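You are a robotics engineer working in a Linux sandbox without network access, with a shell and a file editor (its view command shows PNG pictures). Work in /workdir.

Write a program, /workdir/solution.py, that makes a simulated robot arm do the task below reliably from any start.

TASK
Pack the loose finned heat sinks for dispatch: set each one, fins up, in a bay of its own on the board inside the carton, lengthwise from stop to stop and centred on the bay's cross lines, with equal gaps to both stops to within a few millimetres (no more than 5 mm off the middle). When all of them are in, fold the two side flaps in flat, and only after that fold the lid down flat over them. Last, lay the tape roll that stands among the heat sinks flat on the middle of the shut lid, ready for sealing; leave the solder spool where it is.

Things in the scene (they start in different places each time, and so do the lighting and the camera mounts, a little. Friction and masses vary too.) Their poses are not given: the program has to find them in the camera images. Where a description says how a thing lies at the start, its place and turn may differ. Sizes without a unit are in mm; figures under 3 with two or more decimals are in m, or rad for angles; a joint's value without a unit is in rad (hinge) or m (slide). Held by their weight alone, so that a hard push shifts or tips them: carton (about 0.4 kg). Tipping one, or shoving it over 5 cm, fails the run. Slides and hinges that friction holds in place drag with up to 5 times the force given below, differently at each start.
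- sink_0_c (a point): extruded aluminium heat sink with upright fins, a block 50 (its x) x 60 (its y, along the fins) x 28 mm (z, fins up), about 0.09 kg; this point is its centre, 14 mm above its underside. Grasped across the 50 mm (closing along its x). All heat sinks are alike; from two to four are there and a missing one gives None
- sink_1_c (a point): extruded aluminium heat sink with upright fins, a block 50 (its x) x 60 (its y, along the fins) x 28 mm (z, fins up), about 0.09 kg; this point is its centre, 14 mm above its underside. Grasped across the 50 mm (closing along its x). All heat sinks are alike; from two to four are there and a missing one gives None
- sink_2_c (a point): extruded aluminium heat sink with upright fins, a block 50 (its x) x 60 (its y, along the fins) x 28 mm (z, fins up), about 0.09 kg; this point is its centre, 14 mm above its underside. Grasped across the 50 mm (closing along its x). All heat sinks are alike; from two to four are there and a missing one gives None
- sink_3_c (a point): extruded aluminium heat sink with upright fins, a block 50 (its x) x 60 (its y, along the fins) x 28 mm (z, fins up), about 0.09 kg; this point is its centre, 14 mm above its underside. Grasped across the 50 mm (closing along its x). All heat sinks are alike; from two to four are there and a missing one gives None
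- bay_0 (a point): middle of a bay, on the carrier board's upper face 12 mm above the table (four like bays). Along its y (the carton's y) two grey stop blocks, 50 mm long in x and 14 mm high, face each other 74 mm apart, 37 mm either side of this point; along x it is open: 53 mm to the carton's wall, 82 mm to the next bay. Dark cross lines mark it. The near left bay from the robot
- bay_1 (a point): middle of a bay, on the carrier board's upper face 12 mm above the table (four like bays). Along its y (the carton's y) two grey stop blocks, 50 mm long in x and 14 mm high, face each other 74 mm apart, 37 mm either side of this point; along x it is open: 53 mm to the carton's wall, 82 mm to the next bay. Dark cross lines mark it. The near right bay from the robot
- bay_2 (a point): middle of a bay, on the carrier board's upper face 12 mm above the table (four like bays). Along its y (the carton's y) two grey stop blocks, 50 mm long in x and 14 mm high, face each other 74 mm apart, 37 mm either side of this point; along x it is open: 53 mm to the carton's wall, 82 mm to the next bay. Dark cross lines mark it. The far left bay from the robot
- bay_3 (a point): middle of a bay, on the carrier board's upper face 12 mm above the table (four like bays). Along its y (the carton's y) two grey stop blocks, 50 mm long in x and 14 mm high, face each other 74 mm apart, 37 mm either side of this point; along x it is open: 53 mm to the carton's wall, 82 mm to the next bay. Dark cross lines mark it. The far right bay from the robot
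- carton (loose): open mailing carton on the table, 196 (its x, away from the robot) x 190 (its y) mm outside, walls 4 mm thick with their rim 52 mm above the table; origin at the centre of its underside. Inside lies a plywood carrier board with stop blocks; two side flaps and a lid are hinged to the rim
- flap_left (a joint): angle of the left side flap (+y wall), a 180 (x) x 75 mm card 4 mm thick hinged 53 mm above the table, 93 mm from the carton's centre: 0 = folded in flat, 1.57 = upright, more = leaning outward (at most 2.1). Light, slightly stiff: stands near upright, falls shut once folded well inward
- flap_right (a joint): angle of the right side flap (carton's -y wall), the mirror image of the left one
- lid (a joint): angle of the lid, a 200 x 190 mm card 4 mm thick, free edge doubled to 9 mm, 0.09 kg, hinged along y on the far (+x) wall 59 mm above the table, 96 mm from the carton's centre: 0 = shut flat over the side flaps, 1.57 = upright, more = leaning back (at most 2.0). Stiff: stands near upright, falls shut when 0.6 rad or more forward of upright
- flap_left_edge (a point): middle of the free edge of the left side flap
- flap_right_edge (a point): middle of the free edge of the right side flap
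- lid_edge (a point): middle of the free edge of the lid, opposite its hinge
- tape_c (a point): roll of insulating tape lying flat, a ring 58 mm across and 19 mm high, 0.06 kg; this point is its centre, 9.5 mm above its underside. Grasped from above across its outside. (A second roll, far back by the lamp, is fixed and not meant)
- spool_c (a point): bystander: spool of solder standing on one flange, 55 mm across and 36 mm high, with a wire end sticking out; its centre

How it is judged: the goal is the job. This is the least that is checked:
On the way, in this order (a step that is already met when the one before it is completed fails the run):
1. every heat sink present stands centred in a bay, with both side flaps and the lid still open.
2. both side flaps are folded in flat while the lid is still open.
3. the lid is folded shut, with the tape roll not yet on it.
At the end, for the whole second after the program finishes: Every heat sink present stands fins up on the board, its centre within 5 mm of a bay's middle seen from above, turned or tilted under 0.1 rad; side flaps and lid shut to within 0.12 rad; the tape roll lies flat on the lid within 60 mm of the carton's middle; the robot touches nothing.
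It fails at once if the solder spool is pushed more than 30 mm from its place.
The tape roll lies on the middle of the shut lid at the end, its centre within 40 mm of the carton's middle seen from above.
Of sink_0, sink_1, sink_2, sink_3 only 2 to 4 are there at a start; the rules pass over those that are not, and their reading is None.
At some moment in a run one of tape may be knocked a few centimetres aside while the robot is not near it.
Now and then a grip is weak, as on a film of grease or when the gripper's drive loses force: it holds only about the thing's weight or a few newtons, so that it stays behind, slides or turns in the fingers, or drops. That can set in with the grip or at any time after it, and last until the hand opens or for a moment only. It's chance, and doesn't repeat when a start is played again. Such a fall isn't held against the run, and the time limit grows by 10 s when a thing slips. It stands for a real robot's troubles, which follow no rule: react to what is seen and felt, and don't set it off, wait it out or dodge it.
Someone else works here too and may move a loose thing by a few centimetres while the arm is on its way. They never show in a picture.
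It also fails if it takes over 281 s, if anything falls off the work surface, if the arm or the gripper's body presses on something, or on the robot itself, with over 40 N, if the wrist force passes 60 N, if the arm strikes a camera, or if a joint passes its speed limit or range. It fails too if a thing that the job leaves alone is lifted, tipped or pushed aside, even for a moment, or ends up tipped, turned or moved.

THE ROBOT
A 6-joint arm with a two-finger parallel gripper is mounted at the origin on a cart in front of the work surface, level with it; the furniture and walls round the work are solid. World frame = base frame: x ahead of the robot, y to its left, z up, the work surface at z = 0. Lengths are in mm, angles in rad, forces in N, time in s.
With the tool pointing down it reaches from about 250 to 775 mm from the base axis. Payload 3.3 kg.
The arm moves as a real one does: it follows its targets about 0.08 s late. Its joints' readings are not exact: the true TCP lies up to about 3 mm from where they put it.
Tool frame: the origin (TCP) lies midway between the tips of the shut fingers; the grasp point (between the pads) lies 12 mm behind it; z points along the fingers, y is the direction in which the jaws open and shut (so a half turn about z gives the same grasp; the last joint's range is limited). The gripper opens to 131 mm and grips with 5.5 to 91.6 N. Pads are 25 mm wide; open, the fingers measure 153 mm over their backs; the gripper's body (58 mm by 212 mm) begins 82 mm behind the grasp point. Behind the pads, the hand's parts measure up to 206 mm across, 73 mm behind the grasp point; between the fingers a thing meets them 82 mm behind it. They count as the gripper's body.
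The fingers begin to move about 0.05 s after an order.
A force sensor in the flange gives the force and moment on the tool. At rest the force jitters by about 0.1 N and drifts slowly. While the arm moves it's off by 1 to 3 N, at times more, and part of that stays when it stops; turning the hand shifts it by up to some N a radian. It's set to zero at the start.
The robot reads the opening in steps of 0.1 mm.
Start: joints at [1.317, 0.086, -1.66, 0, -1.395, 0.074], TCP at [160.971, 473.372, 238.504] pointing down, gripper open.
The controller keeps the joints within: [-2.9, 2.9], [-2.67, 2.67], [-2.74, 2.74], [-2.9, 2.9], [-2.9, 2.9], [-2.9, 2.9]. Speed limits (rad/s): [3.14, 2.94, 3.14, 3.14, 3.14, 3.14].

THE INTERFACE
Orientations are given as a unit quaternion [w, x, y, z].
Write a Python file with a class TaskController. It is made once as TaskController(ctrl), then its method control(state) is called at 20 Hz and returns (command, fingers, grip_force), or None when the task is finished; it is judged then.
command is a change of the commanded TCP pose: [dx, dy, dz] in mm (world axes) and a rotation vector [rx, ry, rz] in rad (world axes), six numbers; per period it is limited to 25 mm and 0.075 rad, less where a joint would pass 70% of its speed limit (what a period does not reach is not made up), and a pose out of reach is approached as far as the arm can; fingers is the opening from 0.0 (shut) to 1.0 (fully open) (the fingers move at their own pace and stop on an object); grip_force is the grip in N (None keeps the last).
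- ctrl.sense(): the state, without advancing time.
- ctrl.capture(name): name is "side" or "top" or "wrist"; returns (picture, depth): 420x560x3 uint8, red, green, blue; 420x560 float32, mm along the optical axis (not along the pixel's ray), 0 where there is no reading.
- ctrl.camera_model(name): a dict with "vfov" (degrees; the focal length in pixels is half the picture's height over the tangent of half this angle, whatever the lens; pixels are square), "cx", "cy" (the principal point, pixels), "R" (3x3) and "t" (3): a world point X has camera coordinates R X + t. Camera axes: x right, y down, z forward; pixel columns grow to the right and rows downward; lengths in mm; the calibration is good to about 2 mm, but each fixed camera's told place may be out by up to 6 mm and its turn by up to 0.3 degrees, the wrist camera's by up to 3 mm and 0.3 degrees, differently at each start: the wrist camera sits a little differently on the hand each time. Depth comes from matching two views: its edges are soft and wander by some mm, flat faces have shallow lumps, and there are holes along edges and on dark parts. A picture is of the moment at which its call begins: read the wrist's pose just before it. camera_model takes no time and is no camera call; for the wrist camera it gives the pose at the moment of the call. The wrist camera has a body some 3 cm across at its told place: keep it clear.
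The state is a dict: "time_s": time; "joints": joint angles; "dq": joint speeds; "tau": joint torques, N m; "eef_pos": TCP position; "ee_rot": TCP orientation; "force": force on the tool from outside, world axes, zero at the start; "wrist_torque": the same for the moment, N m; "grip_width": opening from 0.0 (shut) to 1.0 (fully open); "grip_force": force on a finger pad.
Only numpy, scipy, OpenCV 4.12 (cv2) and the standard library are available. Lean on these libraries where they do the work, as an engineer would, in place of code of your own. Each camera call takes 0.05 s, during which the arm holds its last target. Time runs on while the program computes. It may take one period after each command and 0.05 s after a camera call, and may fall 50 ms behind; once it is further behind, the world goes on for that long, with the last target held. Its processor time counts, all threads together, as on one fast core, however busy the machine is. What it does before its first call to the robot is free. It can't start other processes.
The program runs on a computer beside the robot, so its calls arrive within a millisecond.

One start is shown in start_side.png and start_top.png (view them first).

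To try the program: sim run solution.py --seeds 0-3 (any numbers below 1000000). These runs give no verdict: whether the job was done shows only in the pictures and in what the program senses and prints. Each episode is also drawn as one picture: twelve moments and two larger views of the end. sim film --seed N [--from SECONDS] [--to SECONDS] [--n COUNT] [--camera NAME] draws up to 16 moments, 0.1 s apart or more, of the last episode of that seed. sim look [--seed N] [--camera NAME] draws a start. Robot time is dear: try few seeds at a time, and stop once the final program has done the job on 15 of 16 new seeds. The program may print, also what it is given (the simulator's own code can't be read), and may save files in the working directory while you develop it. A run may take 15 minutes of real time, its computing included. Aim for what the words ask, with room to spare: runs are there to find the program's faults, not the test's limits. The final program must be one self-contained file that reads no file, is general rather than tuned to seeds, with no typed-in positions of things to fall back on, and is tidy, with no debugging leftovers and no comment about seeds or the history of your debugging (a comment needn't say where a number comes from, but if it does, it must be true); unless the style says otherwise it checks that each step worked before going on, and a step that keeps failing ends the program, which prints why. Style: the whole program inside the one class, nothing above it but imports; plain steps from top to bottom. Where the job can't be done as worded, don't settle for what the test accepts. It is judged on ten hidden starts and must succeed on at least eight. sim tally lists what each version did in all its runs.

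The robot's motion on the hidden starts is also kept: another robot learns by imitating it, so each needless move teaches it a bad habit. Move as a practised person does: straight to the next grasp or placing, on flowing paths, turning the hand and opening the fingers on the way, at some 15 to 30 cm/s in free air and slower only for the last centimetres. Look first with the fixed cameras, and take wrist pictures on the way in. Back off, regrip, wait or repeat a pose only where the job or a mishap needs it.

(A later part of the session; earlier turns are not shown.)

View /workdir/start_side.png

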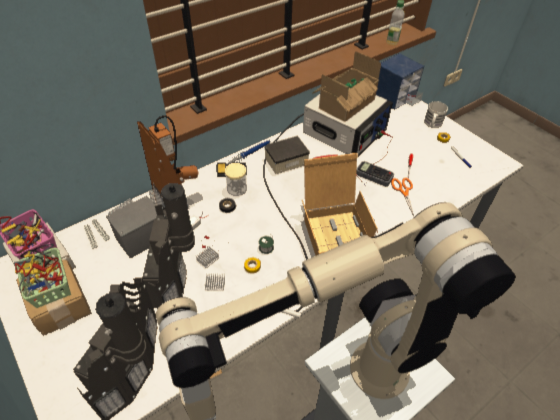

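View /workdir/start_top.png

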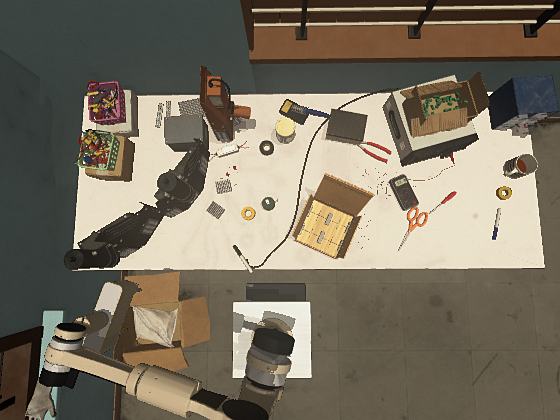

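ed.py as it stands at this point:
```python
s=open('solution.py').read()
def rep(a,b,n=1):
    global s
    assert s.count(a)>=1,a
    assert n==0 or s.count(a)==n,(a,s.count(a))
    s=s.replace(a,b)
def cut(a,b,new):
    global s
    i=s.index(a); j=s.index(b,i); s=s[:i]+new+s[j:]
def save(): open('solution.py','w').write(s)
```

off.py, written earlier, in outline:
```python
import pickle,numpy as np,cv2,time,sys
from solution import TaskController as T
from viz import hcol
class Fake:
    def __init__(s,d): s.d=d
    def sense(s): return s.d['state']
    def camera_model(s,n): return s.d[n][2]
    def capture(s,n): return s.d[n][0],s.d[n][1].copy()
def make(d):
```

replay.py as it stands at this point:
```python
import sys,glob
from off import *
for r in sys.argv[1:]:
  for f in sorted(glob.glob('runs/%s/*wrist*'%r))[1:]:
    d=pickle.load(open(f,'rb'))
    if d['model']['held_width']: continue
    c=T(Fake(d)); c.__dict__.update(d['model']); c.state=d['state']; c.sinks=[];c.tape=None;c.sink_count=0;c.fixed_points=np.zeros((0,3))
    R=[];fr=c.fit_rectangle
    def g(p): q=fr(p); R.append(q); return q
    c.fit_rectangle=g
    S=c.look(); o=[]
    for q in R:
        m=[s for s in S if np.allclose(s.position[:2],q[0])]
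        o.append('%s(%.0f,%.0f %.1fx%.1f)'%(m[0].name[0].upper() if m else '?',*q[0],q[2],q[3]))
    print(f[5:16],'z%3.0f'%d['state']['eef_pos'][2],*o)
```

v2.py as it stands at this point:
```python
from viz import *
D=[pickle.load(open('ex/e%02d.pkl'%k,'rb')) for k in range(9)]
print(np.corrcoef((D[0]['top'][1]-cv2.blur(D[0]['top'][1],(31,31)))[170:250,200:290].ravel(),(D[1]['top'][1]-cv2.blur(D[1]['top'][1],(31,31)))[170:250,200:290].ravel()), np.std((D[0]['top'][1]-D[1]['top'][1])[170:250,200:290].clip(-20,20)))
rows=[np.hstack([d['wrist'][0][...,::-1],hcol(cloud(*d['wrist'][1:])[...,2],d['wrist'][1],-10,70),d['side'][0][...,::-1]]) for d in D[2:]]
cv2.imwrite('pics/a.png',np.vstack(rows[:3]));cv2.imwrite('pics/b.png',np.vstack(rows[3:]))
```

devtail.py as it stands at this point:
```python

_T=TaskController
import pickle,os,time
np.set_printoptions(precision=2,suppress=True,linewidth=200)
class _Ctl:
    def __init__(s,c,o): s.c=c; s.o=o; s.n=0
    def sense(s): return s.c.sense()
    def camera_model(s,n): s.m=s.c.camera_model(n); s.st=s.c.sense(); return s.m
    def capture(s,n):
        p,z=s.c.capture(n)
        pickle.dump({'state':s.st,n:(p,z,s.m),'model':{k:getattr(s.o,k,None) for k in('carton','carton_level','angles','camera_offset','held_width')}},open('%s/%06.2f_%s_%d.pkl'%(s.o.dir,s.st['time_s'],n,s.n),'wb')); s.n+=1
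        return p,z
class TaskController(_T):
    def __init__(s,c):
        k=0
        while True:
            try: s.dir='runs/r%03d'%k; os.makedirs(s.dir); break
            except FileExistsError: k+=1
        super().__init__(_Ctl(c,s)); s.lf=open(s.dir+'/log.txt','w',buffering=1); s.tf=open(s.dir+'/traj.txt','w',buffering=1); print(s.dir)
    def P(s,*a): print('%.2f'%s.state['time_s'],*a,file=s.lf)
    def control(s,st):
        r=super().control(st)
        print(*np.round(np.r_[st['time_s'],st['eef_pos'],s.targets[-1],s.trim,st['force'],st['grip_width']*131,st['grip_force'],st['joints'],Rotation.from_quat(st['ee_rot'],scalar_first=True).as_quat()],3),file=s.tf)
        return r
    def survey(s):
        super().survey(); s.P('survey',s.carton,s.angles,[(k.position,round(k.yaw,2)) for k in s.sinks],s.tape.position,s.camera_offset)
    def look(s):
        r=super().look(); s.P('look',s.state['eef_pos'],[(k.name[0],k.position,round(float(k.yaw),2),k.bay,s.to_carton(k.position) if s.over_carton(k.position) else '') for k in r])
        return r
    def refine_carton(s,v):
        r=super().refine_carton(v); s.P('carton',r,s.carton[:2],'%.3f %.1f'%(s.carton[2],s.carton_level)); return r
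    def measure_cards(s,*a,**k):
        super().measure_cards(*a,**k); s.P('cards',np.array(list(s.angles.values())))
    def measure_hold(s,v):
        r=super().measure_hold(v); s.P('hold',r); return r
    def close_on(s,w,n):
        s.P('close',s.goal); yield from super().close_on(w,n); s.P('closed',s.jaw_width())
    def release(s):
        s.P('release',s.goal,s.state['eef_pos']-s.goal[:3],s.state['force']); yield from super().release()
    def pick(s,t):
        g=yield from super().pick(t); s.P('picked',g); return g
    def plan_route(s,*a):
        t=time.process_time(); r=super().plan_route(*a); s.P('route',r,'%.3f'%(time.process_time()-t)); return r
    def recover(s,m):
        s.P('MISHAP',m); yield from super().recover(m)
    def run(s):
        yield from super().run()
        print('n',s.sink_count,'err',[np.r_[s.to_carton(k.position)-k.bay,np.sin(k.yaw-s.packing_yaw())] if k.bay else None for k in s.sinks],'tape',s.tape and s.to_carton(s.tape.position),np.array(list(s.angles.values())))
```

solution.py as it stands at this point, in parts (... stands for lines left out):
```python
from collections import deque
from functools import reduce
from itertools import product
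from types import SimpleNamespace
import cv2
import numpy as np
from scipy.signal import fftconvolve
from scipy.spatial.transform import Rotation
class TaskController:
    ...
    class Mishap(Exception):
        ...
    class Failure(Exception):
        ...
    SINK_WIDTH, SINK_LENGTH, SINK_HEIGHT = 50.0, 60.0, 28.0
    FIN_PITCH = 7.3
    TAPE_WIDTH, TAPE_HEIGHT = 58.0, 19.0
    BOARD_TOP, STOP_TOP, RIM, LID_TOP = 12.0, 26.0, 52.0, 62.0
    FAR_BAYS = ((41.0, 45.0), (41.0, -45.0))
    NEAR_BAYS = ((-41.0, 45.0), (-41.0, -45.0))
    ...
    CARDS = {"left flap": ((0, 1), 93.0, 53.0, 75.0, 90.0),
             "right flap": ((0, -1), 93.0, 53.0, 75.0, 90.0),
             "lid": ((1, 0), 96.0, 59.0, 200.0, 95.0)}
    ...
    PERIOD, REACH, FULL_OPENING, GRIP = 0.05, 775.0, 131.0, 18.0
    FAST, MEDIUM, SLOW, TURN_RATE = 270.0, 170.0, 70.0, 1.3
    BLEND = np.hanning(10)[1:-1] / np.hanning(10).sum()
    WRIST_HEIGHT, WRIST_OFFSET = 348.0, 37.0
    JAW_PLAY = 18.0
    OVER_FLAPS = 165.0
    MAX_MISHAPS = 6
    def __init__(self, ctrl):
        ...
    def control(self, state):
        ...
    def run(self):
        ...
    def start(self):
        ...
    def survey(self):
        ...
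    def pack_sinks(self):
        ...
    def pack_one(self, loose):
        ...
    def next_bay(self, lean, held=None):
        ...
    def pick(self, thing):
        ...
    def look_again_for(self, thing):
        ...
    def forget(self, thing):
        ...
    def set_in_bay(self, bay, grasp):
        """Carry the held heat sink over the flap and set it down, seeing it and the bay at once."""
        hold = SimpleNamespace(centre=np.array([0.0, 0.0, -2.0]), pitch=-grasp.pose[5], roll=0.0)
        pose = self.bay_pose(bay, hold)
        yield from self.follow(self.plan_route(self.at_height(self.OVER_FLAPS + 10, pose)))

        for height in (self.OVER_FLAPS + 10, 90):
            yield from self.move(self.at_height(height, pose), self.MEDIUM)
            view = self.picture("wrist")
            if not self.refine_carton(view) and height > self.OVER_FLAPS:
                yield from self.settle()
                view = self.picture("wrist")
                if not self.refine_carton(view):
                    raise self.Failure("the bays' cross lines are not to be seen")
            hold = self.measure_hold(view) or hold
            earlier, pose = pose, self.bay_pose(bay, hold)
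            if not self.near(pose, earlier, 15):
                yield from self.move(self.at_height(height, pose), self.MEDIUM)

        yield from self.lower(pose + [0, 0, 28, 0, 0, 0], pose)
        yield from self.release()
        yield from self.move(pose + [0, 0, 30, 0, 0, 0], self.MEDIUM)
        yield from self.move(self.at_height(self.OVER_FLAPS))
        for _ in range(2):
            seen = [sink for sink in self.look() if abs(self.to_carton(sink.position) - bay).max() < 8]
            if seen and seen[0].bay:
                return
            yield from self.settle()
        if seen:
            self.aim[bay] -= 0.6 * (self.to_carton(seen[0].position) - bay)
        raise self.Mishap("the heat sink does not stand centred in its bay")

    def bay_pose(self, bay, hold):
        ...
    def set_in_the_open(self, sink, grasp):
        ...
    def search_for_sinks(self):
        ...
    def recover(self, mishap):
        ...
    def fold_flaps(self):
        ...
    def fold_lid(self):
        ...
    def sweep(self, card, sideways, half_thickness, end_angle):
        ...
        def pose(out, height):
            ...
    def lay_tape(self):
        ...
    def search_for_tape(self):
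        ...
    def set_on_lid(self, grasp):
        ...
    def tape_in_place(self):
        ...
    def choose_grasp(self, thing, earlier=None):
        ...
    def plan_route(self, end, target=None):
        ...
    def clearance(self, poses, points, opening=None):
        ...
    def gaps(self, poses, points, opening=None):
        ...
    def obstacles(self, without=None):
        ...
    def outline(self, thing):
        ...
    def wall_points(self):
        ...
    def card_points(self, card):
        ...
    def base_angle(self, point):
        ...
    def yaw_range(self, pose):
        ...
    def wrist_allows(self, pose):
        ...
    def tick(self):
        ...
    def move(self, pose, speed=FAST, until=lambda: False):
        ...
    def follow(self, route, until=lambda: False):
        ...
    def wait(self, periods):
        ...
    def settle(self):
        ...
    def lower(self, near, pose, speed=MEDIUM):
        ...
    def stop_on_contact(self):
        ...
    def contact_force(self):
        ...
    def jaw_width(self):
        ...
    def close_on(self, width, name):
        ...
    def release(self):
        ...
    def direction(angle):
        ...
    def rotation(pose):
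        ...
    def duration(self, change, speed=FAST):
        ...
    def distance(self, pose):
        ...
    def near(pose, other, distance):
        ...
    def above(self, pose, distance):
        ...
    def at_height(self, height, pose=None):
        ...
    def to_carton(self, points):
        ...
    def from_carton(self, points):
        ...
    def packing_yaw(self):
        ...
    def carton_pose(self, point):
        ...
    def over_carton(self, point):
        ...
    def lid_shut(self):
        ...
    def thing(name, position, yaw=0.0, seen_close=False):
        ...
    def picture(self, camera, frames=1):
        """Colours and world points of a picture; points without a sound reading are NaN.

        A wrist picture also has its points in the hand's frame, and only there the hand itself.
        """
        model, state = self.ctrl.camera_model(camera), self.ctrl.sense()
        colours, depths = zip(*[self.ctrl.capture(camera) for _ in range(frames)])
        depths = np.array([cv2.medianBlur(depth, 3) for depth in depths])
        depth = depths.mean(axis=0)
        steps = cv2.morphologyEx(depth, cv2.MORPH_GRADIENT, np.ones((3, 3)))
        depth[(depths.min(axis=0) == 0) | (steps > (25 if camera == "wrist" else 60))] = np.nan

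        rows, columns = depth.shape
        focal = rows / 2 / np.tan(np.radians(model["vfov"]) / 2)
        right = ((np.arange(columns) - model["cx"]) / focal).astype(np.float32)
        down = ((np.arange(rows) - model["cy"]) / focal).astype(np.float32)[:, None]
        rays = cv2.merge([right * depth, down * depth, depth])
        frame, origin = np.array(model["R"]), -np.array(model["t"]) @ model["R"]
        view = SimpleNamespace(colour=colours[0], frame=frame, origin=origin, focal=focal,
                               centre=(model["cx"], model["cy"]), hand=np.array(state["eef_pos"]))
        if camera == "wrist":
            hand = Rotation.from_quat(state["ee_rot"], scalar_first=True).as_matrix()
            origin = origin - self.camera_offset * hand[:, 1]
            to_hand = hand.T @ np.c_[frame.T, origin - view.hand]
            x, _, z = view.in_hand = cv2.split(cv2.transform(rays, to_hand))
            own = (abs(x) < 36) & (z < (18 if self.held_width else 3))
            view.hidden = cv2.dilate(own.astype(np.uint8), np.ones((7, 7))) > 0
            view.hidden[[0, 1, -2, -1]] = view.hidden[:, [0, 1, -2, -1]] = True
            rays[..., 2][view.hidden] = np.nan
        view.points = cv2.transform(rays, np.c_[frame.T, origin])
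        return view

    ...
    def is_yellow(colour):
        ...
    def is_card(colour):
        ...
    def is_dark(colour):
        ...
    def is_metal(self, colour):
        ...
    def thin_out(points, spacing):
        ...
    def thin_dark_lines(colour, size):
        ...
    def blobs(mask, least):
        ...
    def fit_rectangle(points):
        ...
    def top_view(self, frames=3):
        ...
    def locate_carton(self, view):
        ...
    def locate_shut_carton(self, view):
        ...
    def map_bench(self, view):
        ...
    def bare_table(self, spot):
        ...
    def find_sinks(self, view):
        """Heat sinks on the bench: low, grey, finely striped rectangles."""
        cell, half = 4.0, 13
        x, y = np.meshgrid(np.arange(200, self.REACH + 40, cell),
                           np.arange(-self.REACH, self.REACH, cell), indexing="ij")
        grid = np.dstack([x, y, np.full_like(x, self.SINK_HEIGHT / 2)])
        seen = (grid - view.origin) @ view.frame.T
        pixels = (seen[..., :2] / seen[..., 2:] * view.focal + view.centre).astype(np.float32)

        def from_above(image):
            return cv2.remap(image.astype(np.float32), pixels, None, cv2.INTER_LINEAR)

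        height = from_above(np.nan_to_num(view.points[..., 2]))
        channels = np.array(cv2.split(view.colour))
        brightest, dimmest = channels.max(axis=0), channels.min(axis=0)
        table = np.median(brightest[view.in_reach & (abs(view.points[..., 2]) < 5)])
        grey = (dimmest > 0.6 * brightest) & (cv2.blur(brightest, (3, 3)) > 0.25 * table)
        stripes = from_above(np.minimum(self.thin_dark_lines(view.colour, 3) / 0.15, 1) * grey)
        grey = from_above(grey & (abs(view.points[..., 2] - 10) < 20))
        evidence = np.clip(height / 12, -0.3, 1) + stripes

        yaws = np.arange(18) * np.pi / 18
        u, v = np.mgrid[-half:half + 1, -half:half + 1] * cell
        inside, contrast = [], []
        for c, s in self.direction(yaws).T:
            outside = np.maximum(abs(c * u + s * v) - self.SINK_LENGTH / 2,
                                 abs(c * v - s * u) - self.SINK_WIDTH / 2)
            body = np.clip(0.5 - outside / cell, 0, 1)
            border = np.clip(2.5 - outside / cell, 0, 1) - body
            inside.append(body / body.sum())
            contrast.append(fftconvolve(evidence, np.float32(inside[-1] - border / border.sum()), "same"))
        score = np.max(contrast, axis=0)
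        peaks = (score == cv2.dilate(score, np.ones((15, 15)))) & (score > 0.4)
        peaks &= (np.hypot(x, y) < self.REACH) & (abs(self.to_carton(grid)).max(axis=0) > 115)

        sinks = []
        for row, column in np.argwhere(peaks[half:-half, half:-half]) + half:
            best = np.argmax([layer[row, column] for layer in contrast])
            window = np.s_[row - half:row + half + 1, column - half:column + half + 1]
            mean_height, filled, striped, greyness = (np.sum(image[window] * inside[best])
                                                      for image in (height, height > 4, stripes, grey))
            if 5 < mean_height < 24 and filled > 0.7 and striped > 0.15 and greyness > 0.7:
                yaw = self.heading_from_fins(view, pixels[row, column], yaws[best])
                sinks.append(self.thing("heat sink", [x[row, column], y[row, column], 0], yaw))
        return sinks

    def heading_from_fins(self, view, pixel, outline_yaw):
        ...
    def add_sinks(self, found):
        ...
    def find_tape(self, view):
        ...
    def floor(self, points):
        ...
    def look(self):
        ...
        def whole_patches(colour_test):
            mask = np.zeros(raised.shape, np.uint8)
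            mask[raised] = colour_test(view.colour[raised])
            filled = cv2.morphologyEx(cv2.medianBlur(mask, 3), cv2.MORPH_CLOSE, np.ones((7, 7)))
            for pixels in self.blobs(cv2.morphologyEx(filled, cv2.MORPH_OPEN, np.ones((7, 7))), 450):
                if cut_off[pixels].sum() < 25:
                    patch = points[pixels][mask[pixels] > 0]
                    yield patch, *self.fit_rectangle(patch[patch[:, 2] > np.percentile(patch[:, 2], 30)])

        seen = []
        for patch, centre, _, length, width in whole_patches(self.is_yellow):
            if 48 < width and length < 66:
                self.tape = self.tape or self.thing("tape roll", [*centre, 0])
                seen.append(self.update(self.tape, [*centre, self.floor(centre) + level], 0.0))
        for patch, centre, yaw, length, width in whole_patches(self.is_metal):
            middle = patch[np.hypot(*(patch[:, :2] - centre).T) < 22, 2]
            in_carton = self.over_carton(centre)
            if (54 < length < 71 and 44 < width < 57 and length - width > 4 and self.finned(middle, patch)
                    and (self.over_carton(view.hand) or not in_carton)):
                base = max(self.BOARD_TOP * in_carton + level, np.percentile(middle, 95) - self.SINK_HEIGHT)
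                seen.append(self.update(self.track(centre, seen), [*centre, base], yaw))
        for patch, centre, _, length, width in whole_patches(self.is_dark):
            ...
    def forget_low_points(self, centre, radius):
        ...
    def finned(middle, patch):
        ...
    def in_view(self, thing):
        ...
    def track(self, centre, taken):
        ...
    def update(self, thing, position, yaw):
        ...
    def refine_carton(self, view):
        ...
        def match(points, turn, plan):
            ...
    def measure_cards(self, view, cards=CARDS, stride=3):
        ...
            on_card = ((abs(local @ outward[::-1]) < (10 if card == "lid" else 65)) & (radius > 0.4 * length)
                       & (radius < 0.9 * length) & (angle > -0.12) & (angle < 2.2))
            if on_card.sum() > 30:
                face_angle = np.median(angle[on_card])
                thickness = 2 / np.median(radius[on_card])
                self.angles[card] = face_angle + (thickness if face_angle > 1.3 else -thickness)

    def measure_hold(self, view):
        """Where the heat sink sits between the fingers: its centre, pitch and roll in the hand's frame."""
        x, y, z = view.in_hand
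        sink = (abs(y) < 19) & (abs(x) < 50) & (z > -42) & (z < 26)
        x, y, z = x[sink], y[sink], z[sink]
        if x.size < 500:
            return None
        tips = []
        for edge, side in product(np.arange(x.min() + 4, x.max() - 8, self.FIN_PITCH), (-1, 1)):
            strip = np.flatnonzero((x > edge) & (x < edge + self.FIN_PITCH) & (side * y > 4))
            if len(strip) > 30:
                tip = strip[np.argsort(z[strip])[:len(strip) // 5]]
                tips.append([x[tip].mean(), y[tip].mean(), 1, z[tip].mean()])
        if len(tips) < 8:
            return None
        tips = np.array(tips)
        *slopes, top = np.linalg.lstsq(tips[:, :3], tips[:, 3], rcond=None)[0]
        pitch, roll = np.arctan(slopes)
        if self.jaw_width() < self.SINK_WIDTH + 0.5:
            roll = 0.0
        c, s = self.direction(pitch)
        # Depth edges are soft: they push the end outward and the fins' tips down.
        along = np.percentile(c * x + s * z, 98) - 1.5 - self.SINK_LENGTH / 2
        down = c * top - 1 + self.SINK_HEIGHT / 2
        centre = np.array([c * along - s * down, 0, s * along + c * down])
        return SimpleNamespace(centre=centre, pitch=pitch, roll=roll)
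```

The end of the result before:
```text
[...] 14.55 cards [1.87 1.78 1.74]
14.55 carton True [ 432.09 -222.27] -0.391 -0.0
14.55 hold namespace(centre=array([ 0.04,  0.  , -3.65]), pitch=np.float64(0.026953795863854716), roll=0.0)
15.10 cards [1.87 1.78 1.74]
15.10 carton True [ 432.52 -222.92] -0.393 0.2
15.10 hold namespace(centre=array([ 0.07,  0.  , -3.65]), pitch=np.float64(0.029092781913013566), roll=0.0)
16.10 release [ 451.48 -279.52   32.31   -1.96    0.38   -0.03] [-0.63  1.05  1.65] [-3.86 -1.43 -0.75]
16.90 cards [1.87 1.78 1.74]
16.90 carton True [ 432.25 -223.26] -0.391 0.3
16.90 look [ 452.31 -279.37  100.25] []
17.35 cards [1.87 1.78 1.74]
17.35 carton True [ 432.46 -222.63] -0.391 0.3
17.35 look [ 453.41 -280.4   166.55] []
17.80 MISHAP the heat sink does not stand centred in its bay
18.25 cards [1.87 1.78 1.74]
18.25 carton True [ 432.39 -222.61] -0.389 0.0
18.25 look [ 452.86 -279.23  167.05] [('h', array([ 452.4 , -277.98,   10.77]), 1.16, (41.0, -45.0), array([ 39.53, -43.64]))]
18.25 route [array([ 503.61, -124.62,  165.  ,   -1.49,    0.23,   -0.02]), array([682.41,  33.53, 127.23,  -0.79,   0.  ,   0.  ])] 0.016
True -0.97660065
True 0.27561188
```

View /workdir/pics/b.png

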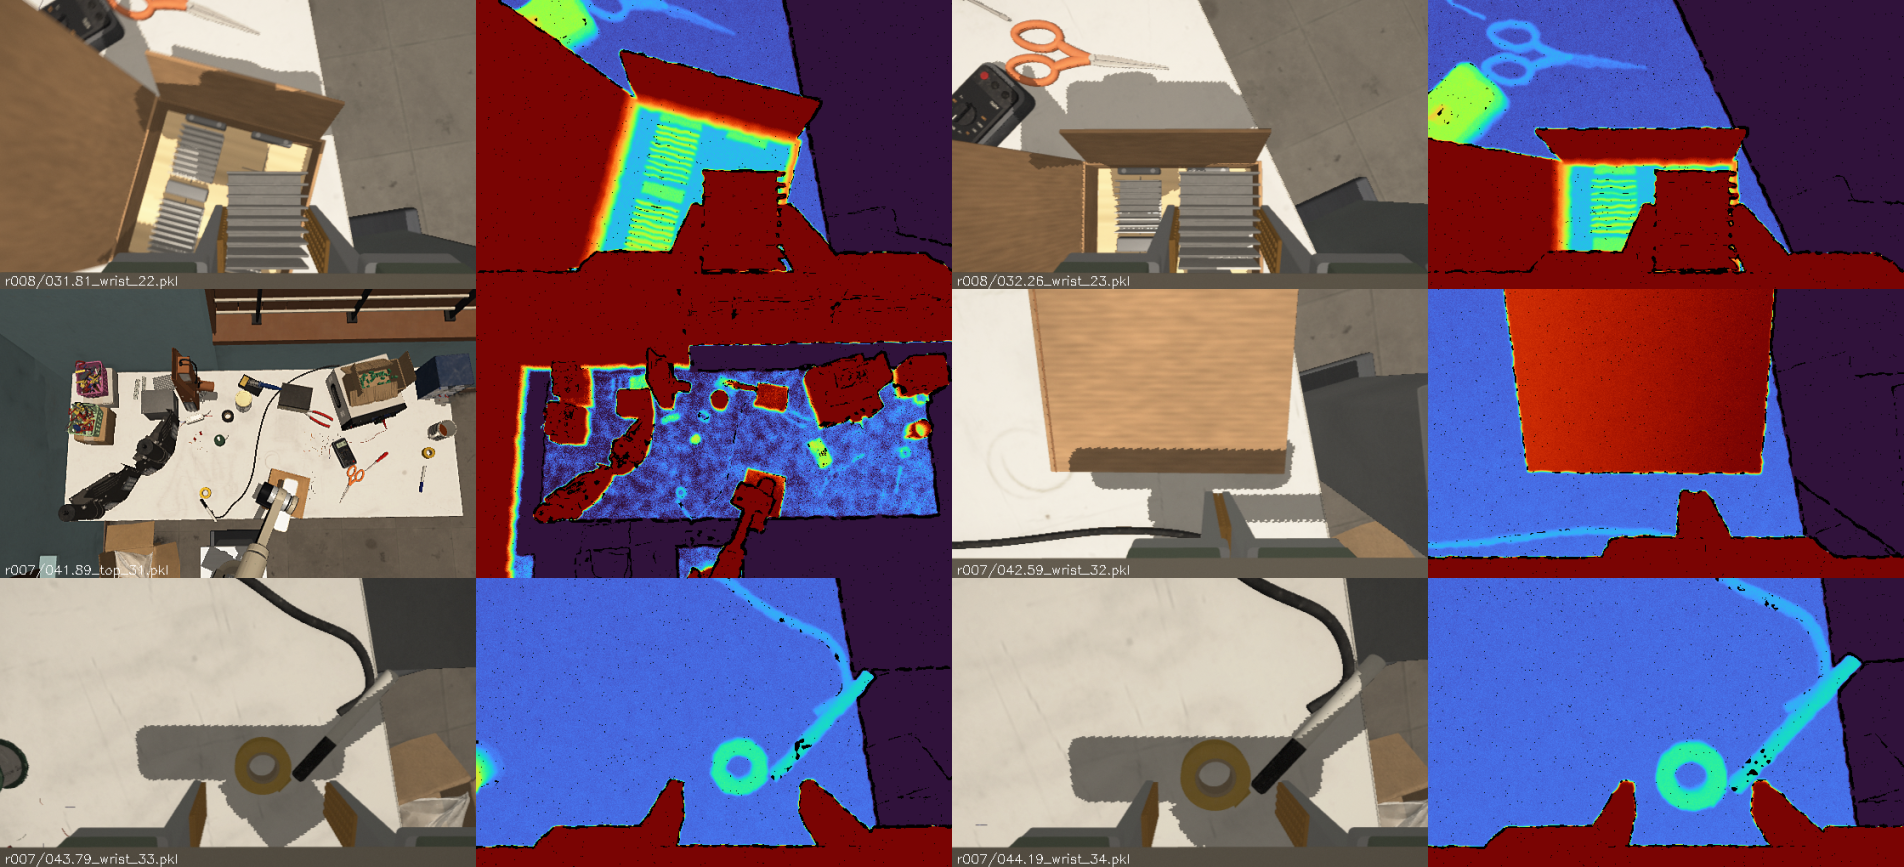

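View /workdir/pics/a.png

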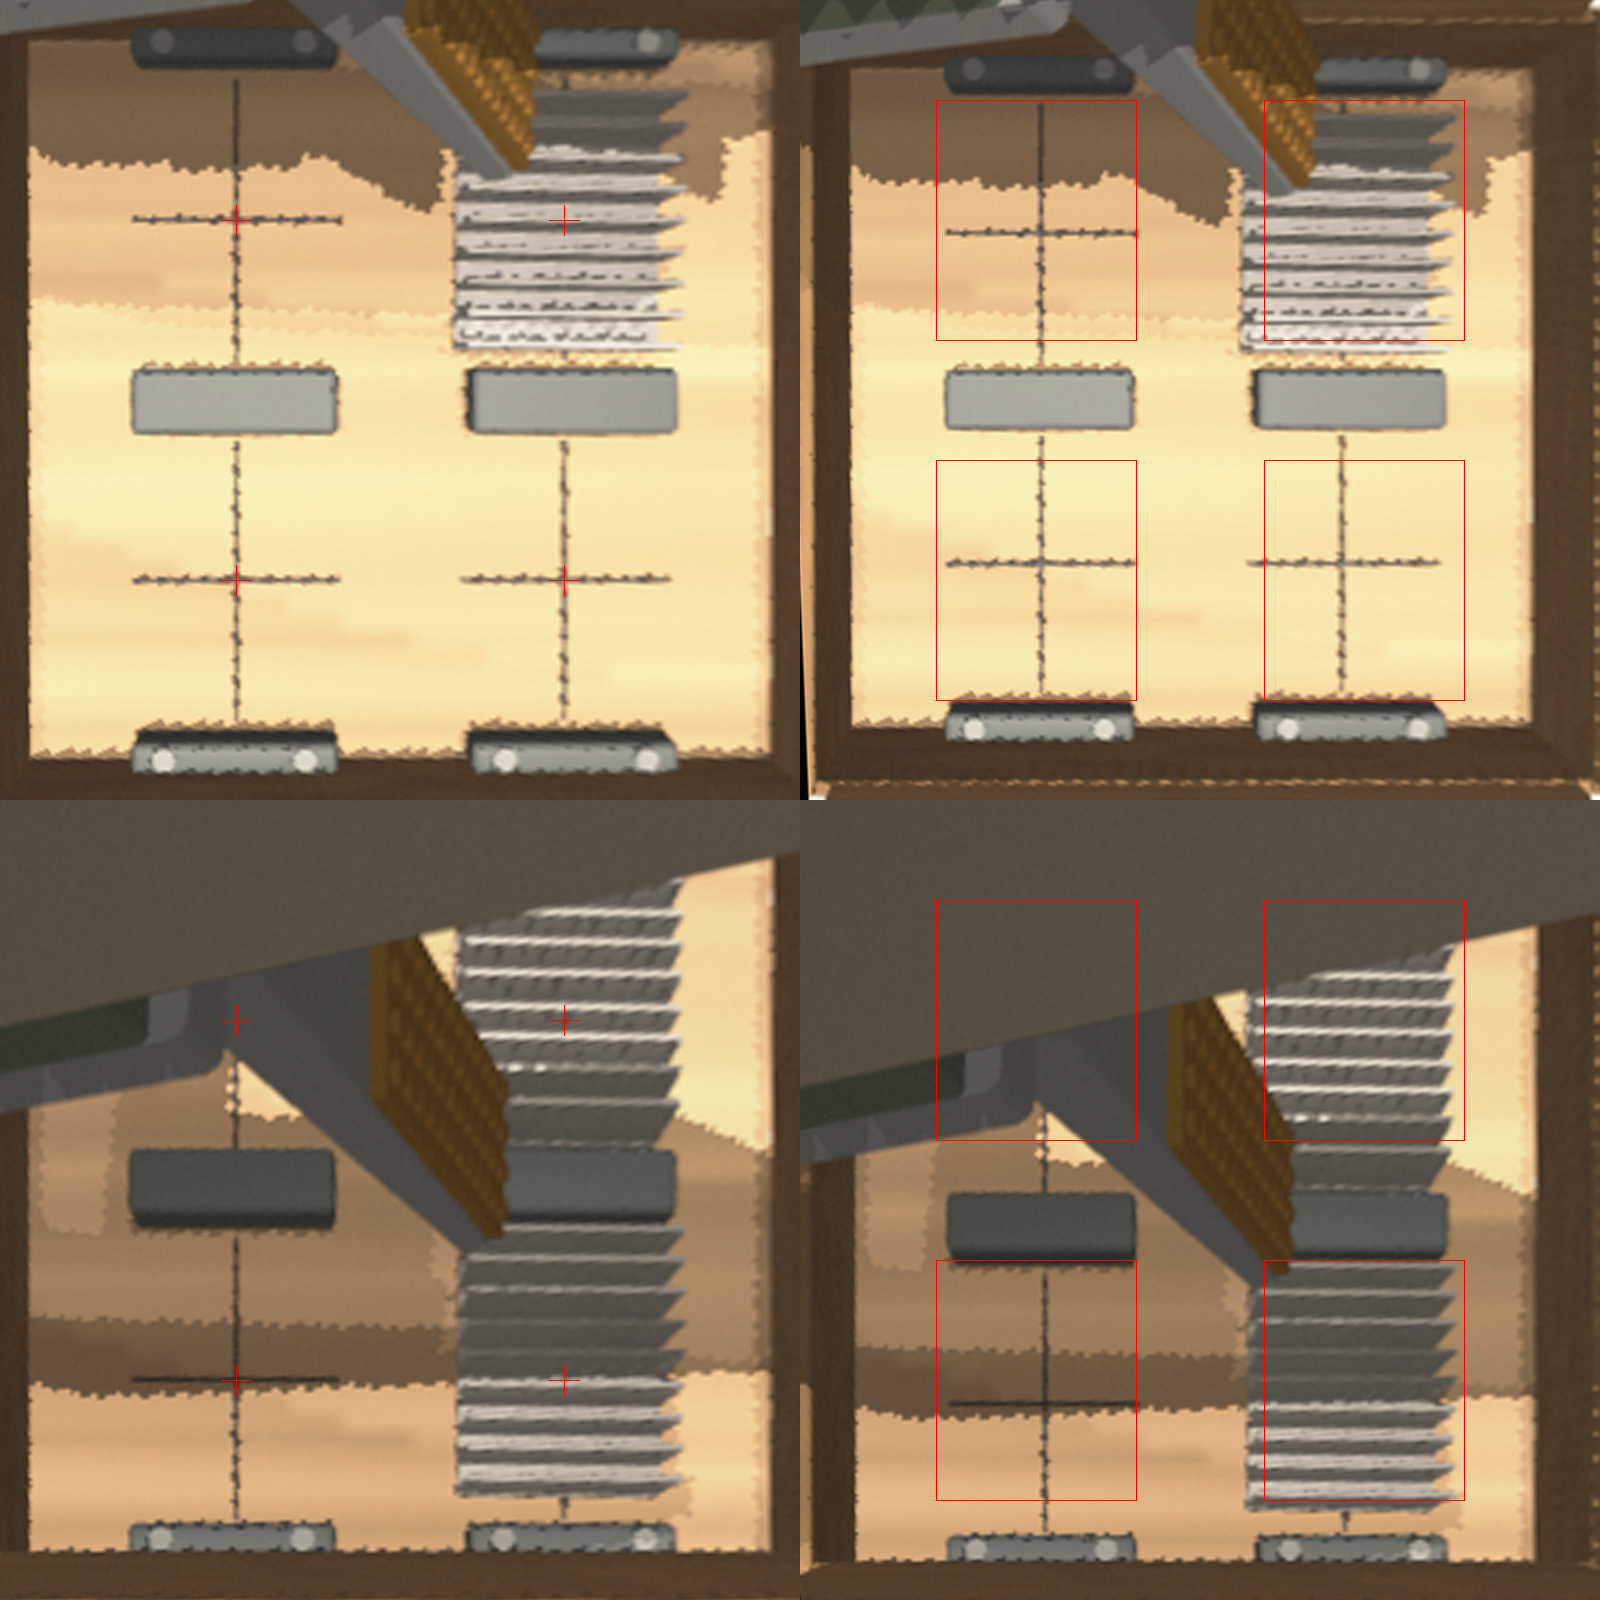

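```bash
cd /workdir; awk '($1>7.2&&$1<8.4)||($1>15.4&&$1<16.4){printf "%.2f err %.1f %.1f %.1f  z %.1f trim %.1f %.1f %.1f w %.0f\n", $1,$2-$5,$3-$6,$4-$7,$7,$11,$12,$13,$17}' runs/r009/traj.txt
cat > p8.py <<'E'
from ed import *
rep('''        view = SimpleNamespace(colour=colours[0], frame=frame, origin=origin, focal=focal,
                               centre=(model["cx"], model["cy"]), hand=np.array(state["eef_pos"]))
        if camera == "wrist":
            hand = Rotation.from_quat(state["ee_rot"], scalar_first=True).as_matrix()
            origin = origin - self.camera_offset * hand[:, 1]
            to_hand = hand.T @ np.c_[frame.T, origin - view.hand]
''','''        view = SimpleNamespace(colour=colours[0], frame=frame, origin=origin, focal=focal,
                               centre=(model["cx"], model["cy"]), hand=np.array(state["eef_pos"]))
        if camera == "wrist":
            view.hand_frame = Rotation.from_quat(state["ee_rot"], scalar_first=True).as_matrix()
            view.origin = origin - self.camera_offset * view.hand_frame[:, 1]
            to_hand = view.hand_frame.T @ np.c_[frame.T, view.origin - view.hand]
''')
rep('''np.c_[frame.T, origin])
        return view
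''','''np.c_[frame.T, view.origin])
        return view

    @staticmethod
    def project(view, points):
        """The pixels (column, row) at which world points appear."""
        seen = (points - view.origin) @ view.frame.T
        return (seen[..., :2] / seen[..., 2:] * view.focal + view.centre).astype(np.float32)
''')
rep('''        seen = (grid - view.origin) @ view.frame.T
        pixels = (seen[..., :2] / seen[..., 2:] * view.focal + view.centre).astype(np.float32)
''','''        pixels = self.project(view, grid)
''')
rep('''    def measure_hold(self, view):''','''    def fin_offsets(self, view, top, lengthwise, crosswise):
        """How far a heat sink lies from a guess, along and across it, by its fins' bright tips."""
        step = 0.25
        along, across = np.arange(-144, 145) * step, np.arange(-32, 32.1, 0.5)
        grid = top + along[:, None, None] * lengthwise + across[:, None] * crosswise
        grey = np.log(cv2.cvtColor(view.colour, cv2.COLOR_RGB2GRAY) + np.float32(1))
        image = cv2.blur(cv2.remap(grey, self.project(view, grid), None, cv2.INTER_LINEAR), (1, 3))
        ridges = np.tanh((2 * image - np.roll(image, 6, axis=0) - np.roll(image, -6, axis=0)) / 0.4)

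        fins = np.rint(np.arange(-4, 5) * self.FIN_PITCH / step).astype(int) + len(along) // 2
        shift = max(range(-12, 13), key=lambda shift: ridges[fins + shift][:, abs(across) < 18].sum())
        tips = ridges[fins + shift].mean(axis=0)
        slides = np.arange(-3, 3.1, 0.25)
        beyond_end = abs(across - slides[:, None]) - self.SINK_WIDTH / 2
        ends = -beyond_end * np.exp(-beyond_end ** 2 / 4)
        return shift * step, slides[np.argmax(ends @ tips)]

    def measure_hold(self, view, expected_pitch):''')
rep('''        if self.jaw_width() < self.SINK_WIDTH + 0.5:
            roll = 0.0
''','''        if abs(pitch - expected_pitch) < 0.08:
            pitch = expected_pitch
        if self.jaw_width() < self.SINK_WIDTH + 0.5:
            roll = 0.0
''')
cut("        # Depth edges are soft","        return SimpleNamespace(centre=centre",'''        lengthwise, downward = np.array([c, 0, s]), np.array([-s, 0, c])
        # Depth edges are soft: they push the end outward and the fins' tips down.
        along = np.percentile(c * x + s * z, 98) - 1 - self.SINK_LENGTH / 2
        top = along * lengthwise + (c * top - 1) * downward
        frame = view.hand_frame
        shift, _ = self.fin_offsets(view, view.hand + frame @ top, frame @ lengthwise, frame[:, 1])
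        centre = top + shift * lengthwise + self.SINK_HEIGHT / 2 * downward
''')
rep("self.measure_hold(view) or","self.measure_hold(view, hold.pitch) or")
rep('''                seen.append(self.update(self.track(centre, seen), [*centre, base], yaw))
''','''                if in_carton:
                    axes = Rotation.from_euler("z", yaw).as_matrix().T[:2]
                    top = np.array([*centre, base + self.SINK_HEIGHT])
                    centre = centre + self.fin_offsets(view, top, *axes) @ axes[:, :2]
                seen.append(self.update(self.track(centre, seen), [*centre, base], yaw))
''')
save()
E
python3 p8.py; sed -i 's/def measure_hold(s,v):/def measure_hold(s,v,p):/; s/measure_hold(v);/measure_hold(v,p);/' devtail.py
cat > rp2.py <<'E'
import sys,glob
from off import *
tiles=[]
for r in sys.argv[1:]:
  for f in sorted(glob.glob('runs/%s/*wrist*'%r))[1:]:
    d=pickle.load(open(f,'rb'))
    c=T(Fake(d)); c.__dict__.update(d['model']); c.state=d['state']; c.sinks=[];c.tape=None;c.sink_count=0;c.fixed_points=np.zeros((0,3));c.low_points=np.zeros((0,3))
    fo=c.fin_offsets
    def g(v,top,L,C):
        o=fo(v,top,L,C); t=top+o[0]*L+(0 if c.held_width else o[1])*C
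        a=np.arange(-36,36,1/3);im=cv2.remap(v.colour[...,::-1],c.project(v,t+a[:,None,None]*L+a[:,None]*C),None,2)
        im=cv2.normalize(im,None,0,255,cv2.NORM_MINMAX);cv2.rectangle(im,(33,17),(183,198),(0,0,255));cv2.putText(im,f[7:16]+' %.1f %.1f'%o,(2,12),0,.45,(255,0,0)); tiles.append(im); return o
    c.fin_offsets=g
    if c.held_width==50:
        if d['state']['eef_pos'][2]<170 or 1:
            v=c.picture('wrist'); h=c.measure_hold(v,9); 
            if h: tiles.pop(); p=min((0,.17,-.17,.2,-.2,.3,-.3),key=lambda p:abs(p-h.pitch+.02)); c.measure_hold(v,p)
    elif not c.held_width and c.over_carton(d['state']['eef_pos']) and not c.lid_shut(): c.look()
tiles=tiles[:72]
while len(tiles)%9: tiles.append(tiles[0]*0)
cv2.imwrite('pics/a.png',np.vstack([np.hstack(tiles[i:i+9]) for i in range(0,len(tiles),9)]))
E
python3 rp2.py r009 r010 r007 r008 r006 r002 r000
```

View /workdir/pics/a.png

```text
7.25 err 4.6 -0.1 27.5  z 85.1 trim 0.6 0.4 0.7 w 50
7.30 err 4.5 -0.2 27.8  z 76.6 trim 0.6 0.4 0.7 w 50
7.35 err 3.7 -0.1 26.2  z 69.0 trim 0.6 0.4 0.7 w 50
7.40 err 2.9 0.3 23.3  z 62.6 trim 0.6 0.4 0.7 w 50
7.45 err 2.6 0.8 19.9  z 57.4 trim 0.6 0.4 0.7 w 50
7.50 err 2.6 1.4 16.6  z 53.2 trim 0.0 0.2 0.7 w 50
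7.55 err 2.7 1.8 14.2  z 49.5 trim -0.5 -0.2 0.7 w 50
7.60 err 2.6 1.9 12.7  z 46.0 trim -1.1 -0.5 0.7 w 50
7.65 err 2.2 1.6 11.9  z 42.6 trim -1.5 -0.9 0.7 w 50
7.70 err 1.4 1.1 11.2  z 39.5 trim -1.8 -1.1 0.7 w 50
7.75 err 0.6 0.4 10.1  z 37.0 trim -1.9 -1.2 0.7 w 50
7.80 err -0.2 -0.1 8.3  z 35.3 trim -1.9 -1.1 0.7 w 50
7.85 err -0.9 -0.5 6.1  z 34.3 trim -1.7 -1.1 0.7 w 50
7.90 err -1.4 -0.7 3.9  z 33.9 trim -1.4 -0.9 0.7 w 50
7.95 err -1.6 -0.7 2.2  z 33.8 trim -1.1 -0.8 0.5 w 50
8.00 err -1.6 -0.7 1.3  z 33.8 trim -0.8 -0.6 0.4 w 50
8.05 err -1.5 -0.7 0.8  z 33.8 trim -0.5 -0.5 0.2 w 50
8.10 err -1.6 -0.7 0.5  z 33.8 trim -0.2 -0.4 0.1 w 50
8.15 err -1.6 -0.7 0.3  z 33.8 trim 0.2 -0.2 0.1 w 55
8.20 err -1.6 -0.7 0.0  z 33.8 trim 0.5 -0.1 0.1 w 63
8.25 err -1.8 -0.7 -0.6  z 34.0 trim 0.8 0.1 0.1 w 66
8.30 err -1.9 -0.7 -1.8  z 34.9 trim 1.2 0.2 0.3 w 67
8.35 err -1.5 -0.8 -3.8  z 37.0 trim 1.5 0.3 0.3 w 68
15.45 err 2.9 -2.9 25.9  z 61.3 trim 1.4 -1.2 1.4 w 50
15.50 err 2.6 -2.8 22.3  z 56.0 trim 1.4 -1.2 1.4 w 50
15.55 err 2.4 -2.7 18.7  z 51.7 trim 1.4 -1.2 1.4 w 50
15.60 err 2.2 -2.7 16.0  z 48.1 trim 0.9 -0.6 1.4 w 50
15.65 err 2.3 -2.8 14.3  z 44.6 trim 0.4 -0.1 1.4 w 50
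15.70 err 2.2 -2.5 13.4  z 41.1 trim -0.0 0.4 1.4 w 50
15.75 err 1.8 -1.9 12.6  z 38.1 trim -0.4 0.8 1.4 w 50
15.80 err 1.2 -1.0 11.3  z 35.6 trim -0.6 1.0 1.4 w 50
15.85 err 0.6 -0.1 9.4  z 33.8 trim -0.7 1.0 1.4 w 50
15.90 err -0.1 0.5 7.1  z 32.8 trim -0.7 0.9 1.4 w 50
15.95 err -0.5 1.0 4.8  z 32.4 trim -0.6 0.7 1.4 w 50
16.00 err -0.7 1.1 3.2  z 32.3 trim -0.5 0.5 1.1 w 50
16.05 err -0.7 1.1 2.2  z 32.3 trim -0.3 0.3 0.8 w 50
16.10 err -0.6 1.0 1.7  z 32.3 trim -0.2 0.1 0.5 w 50
16.15 err -0.6 1.0 1.2  z 32.3 trim -0.1 -0.1 0.2 w 50
16.20 err -0.6 1.0 0.8  z 32.3 trim 0.0 -0.3 0.1 w 55
16.25 err -0.6 1.0 0.3  z 32.3 trim 0.1 -0.5 0.0 w 63
16.30 err -0.7 1.1 -0.3  z 32.5 trim 0.3 -0.8 0.0 w 66
16.35 err -0.8 1.1 -1.6  z 33.4 trim 0.4 -1.0 0.1 w 67
```

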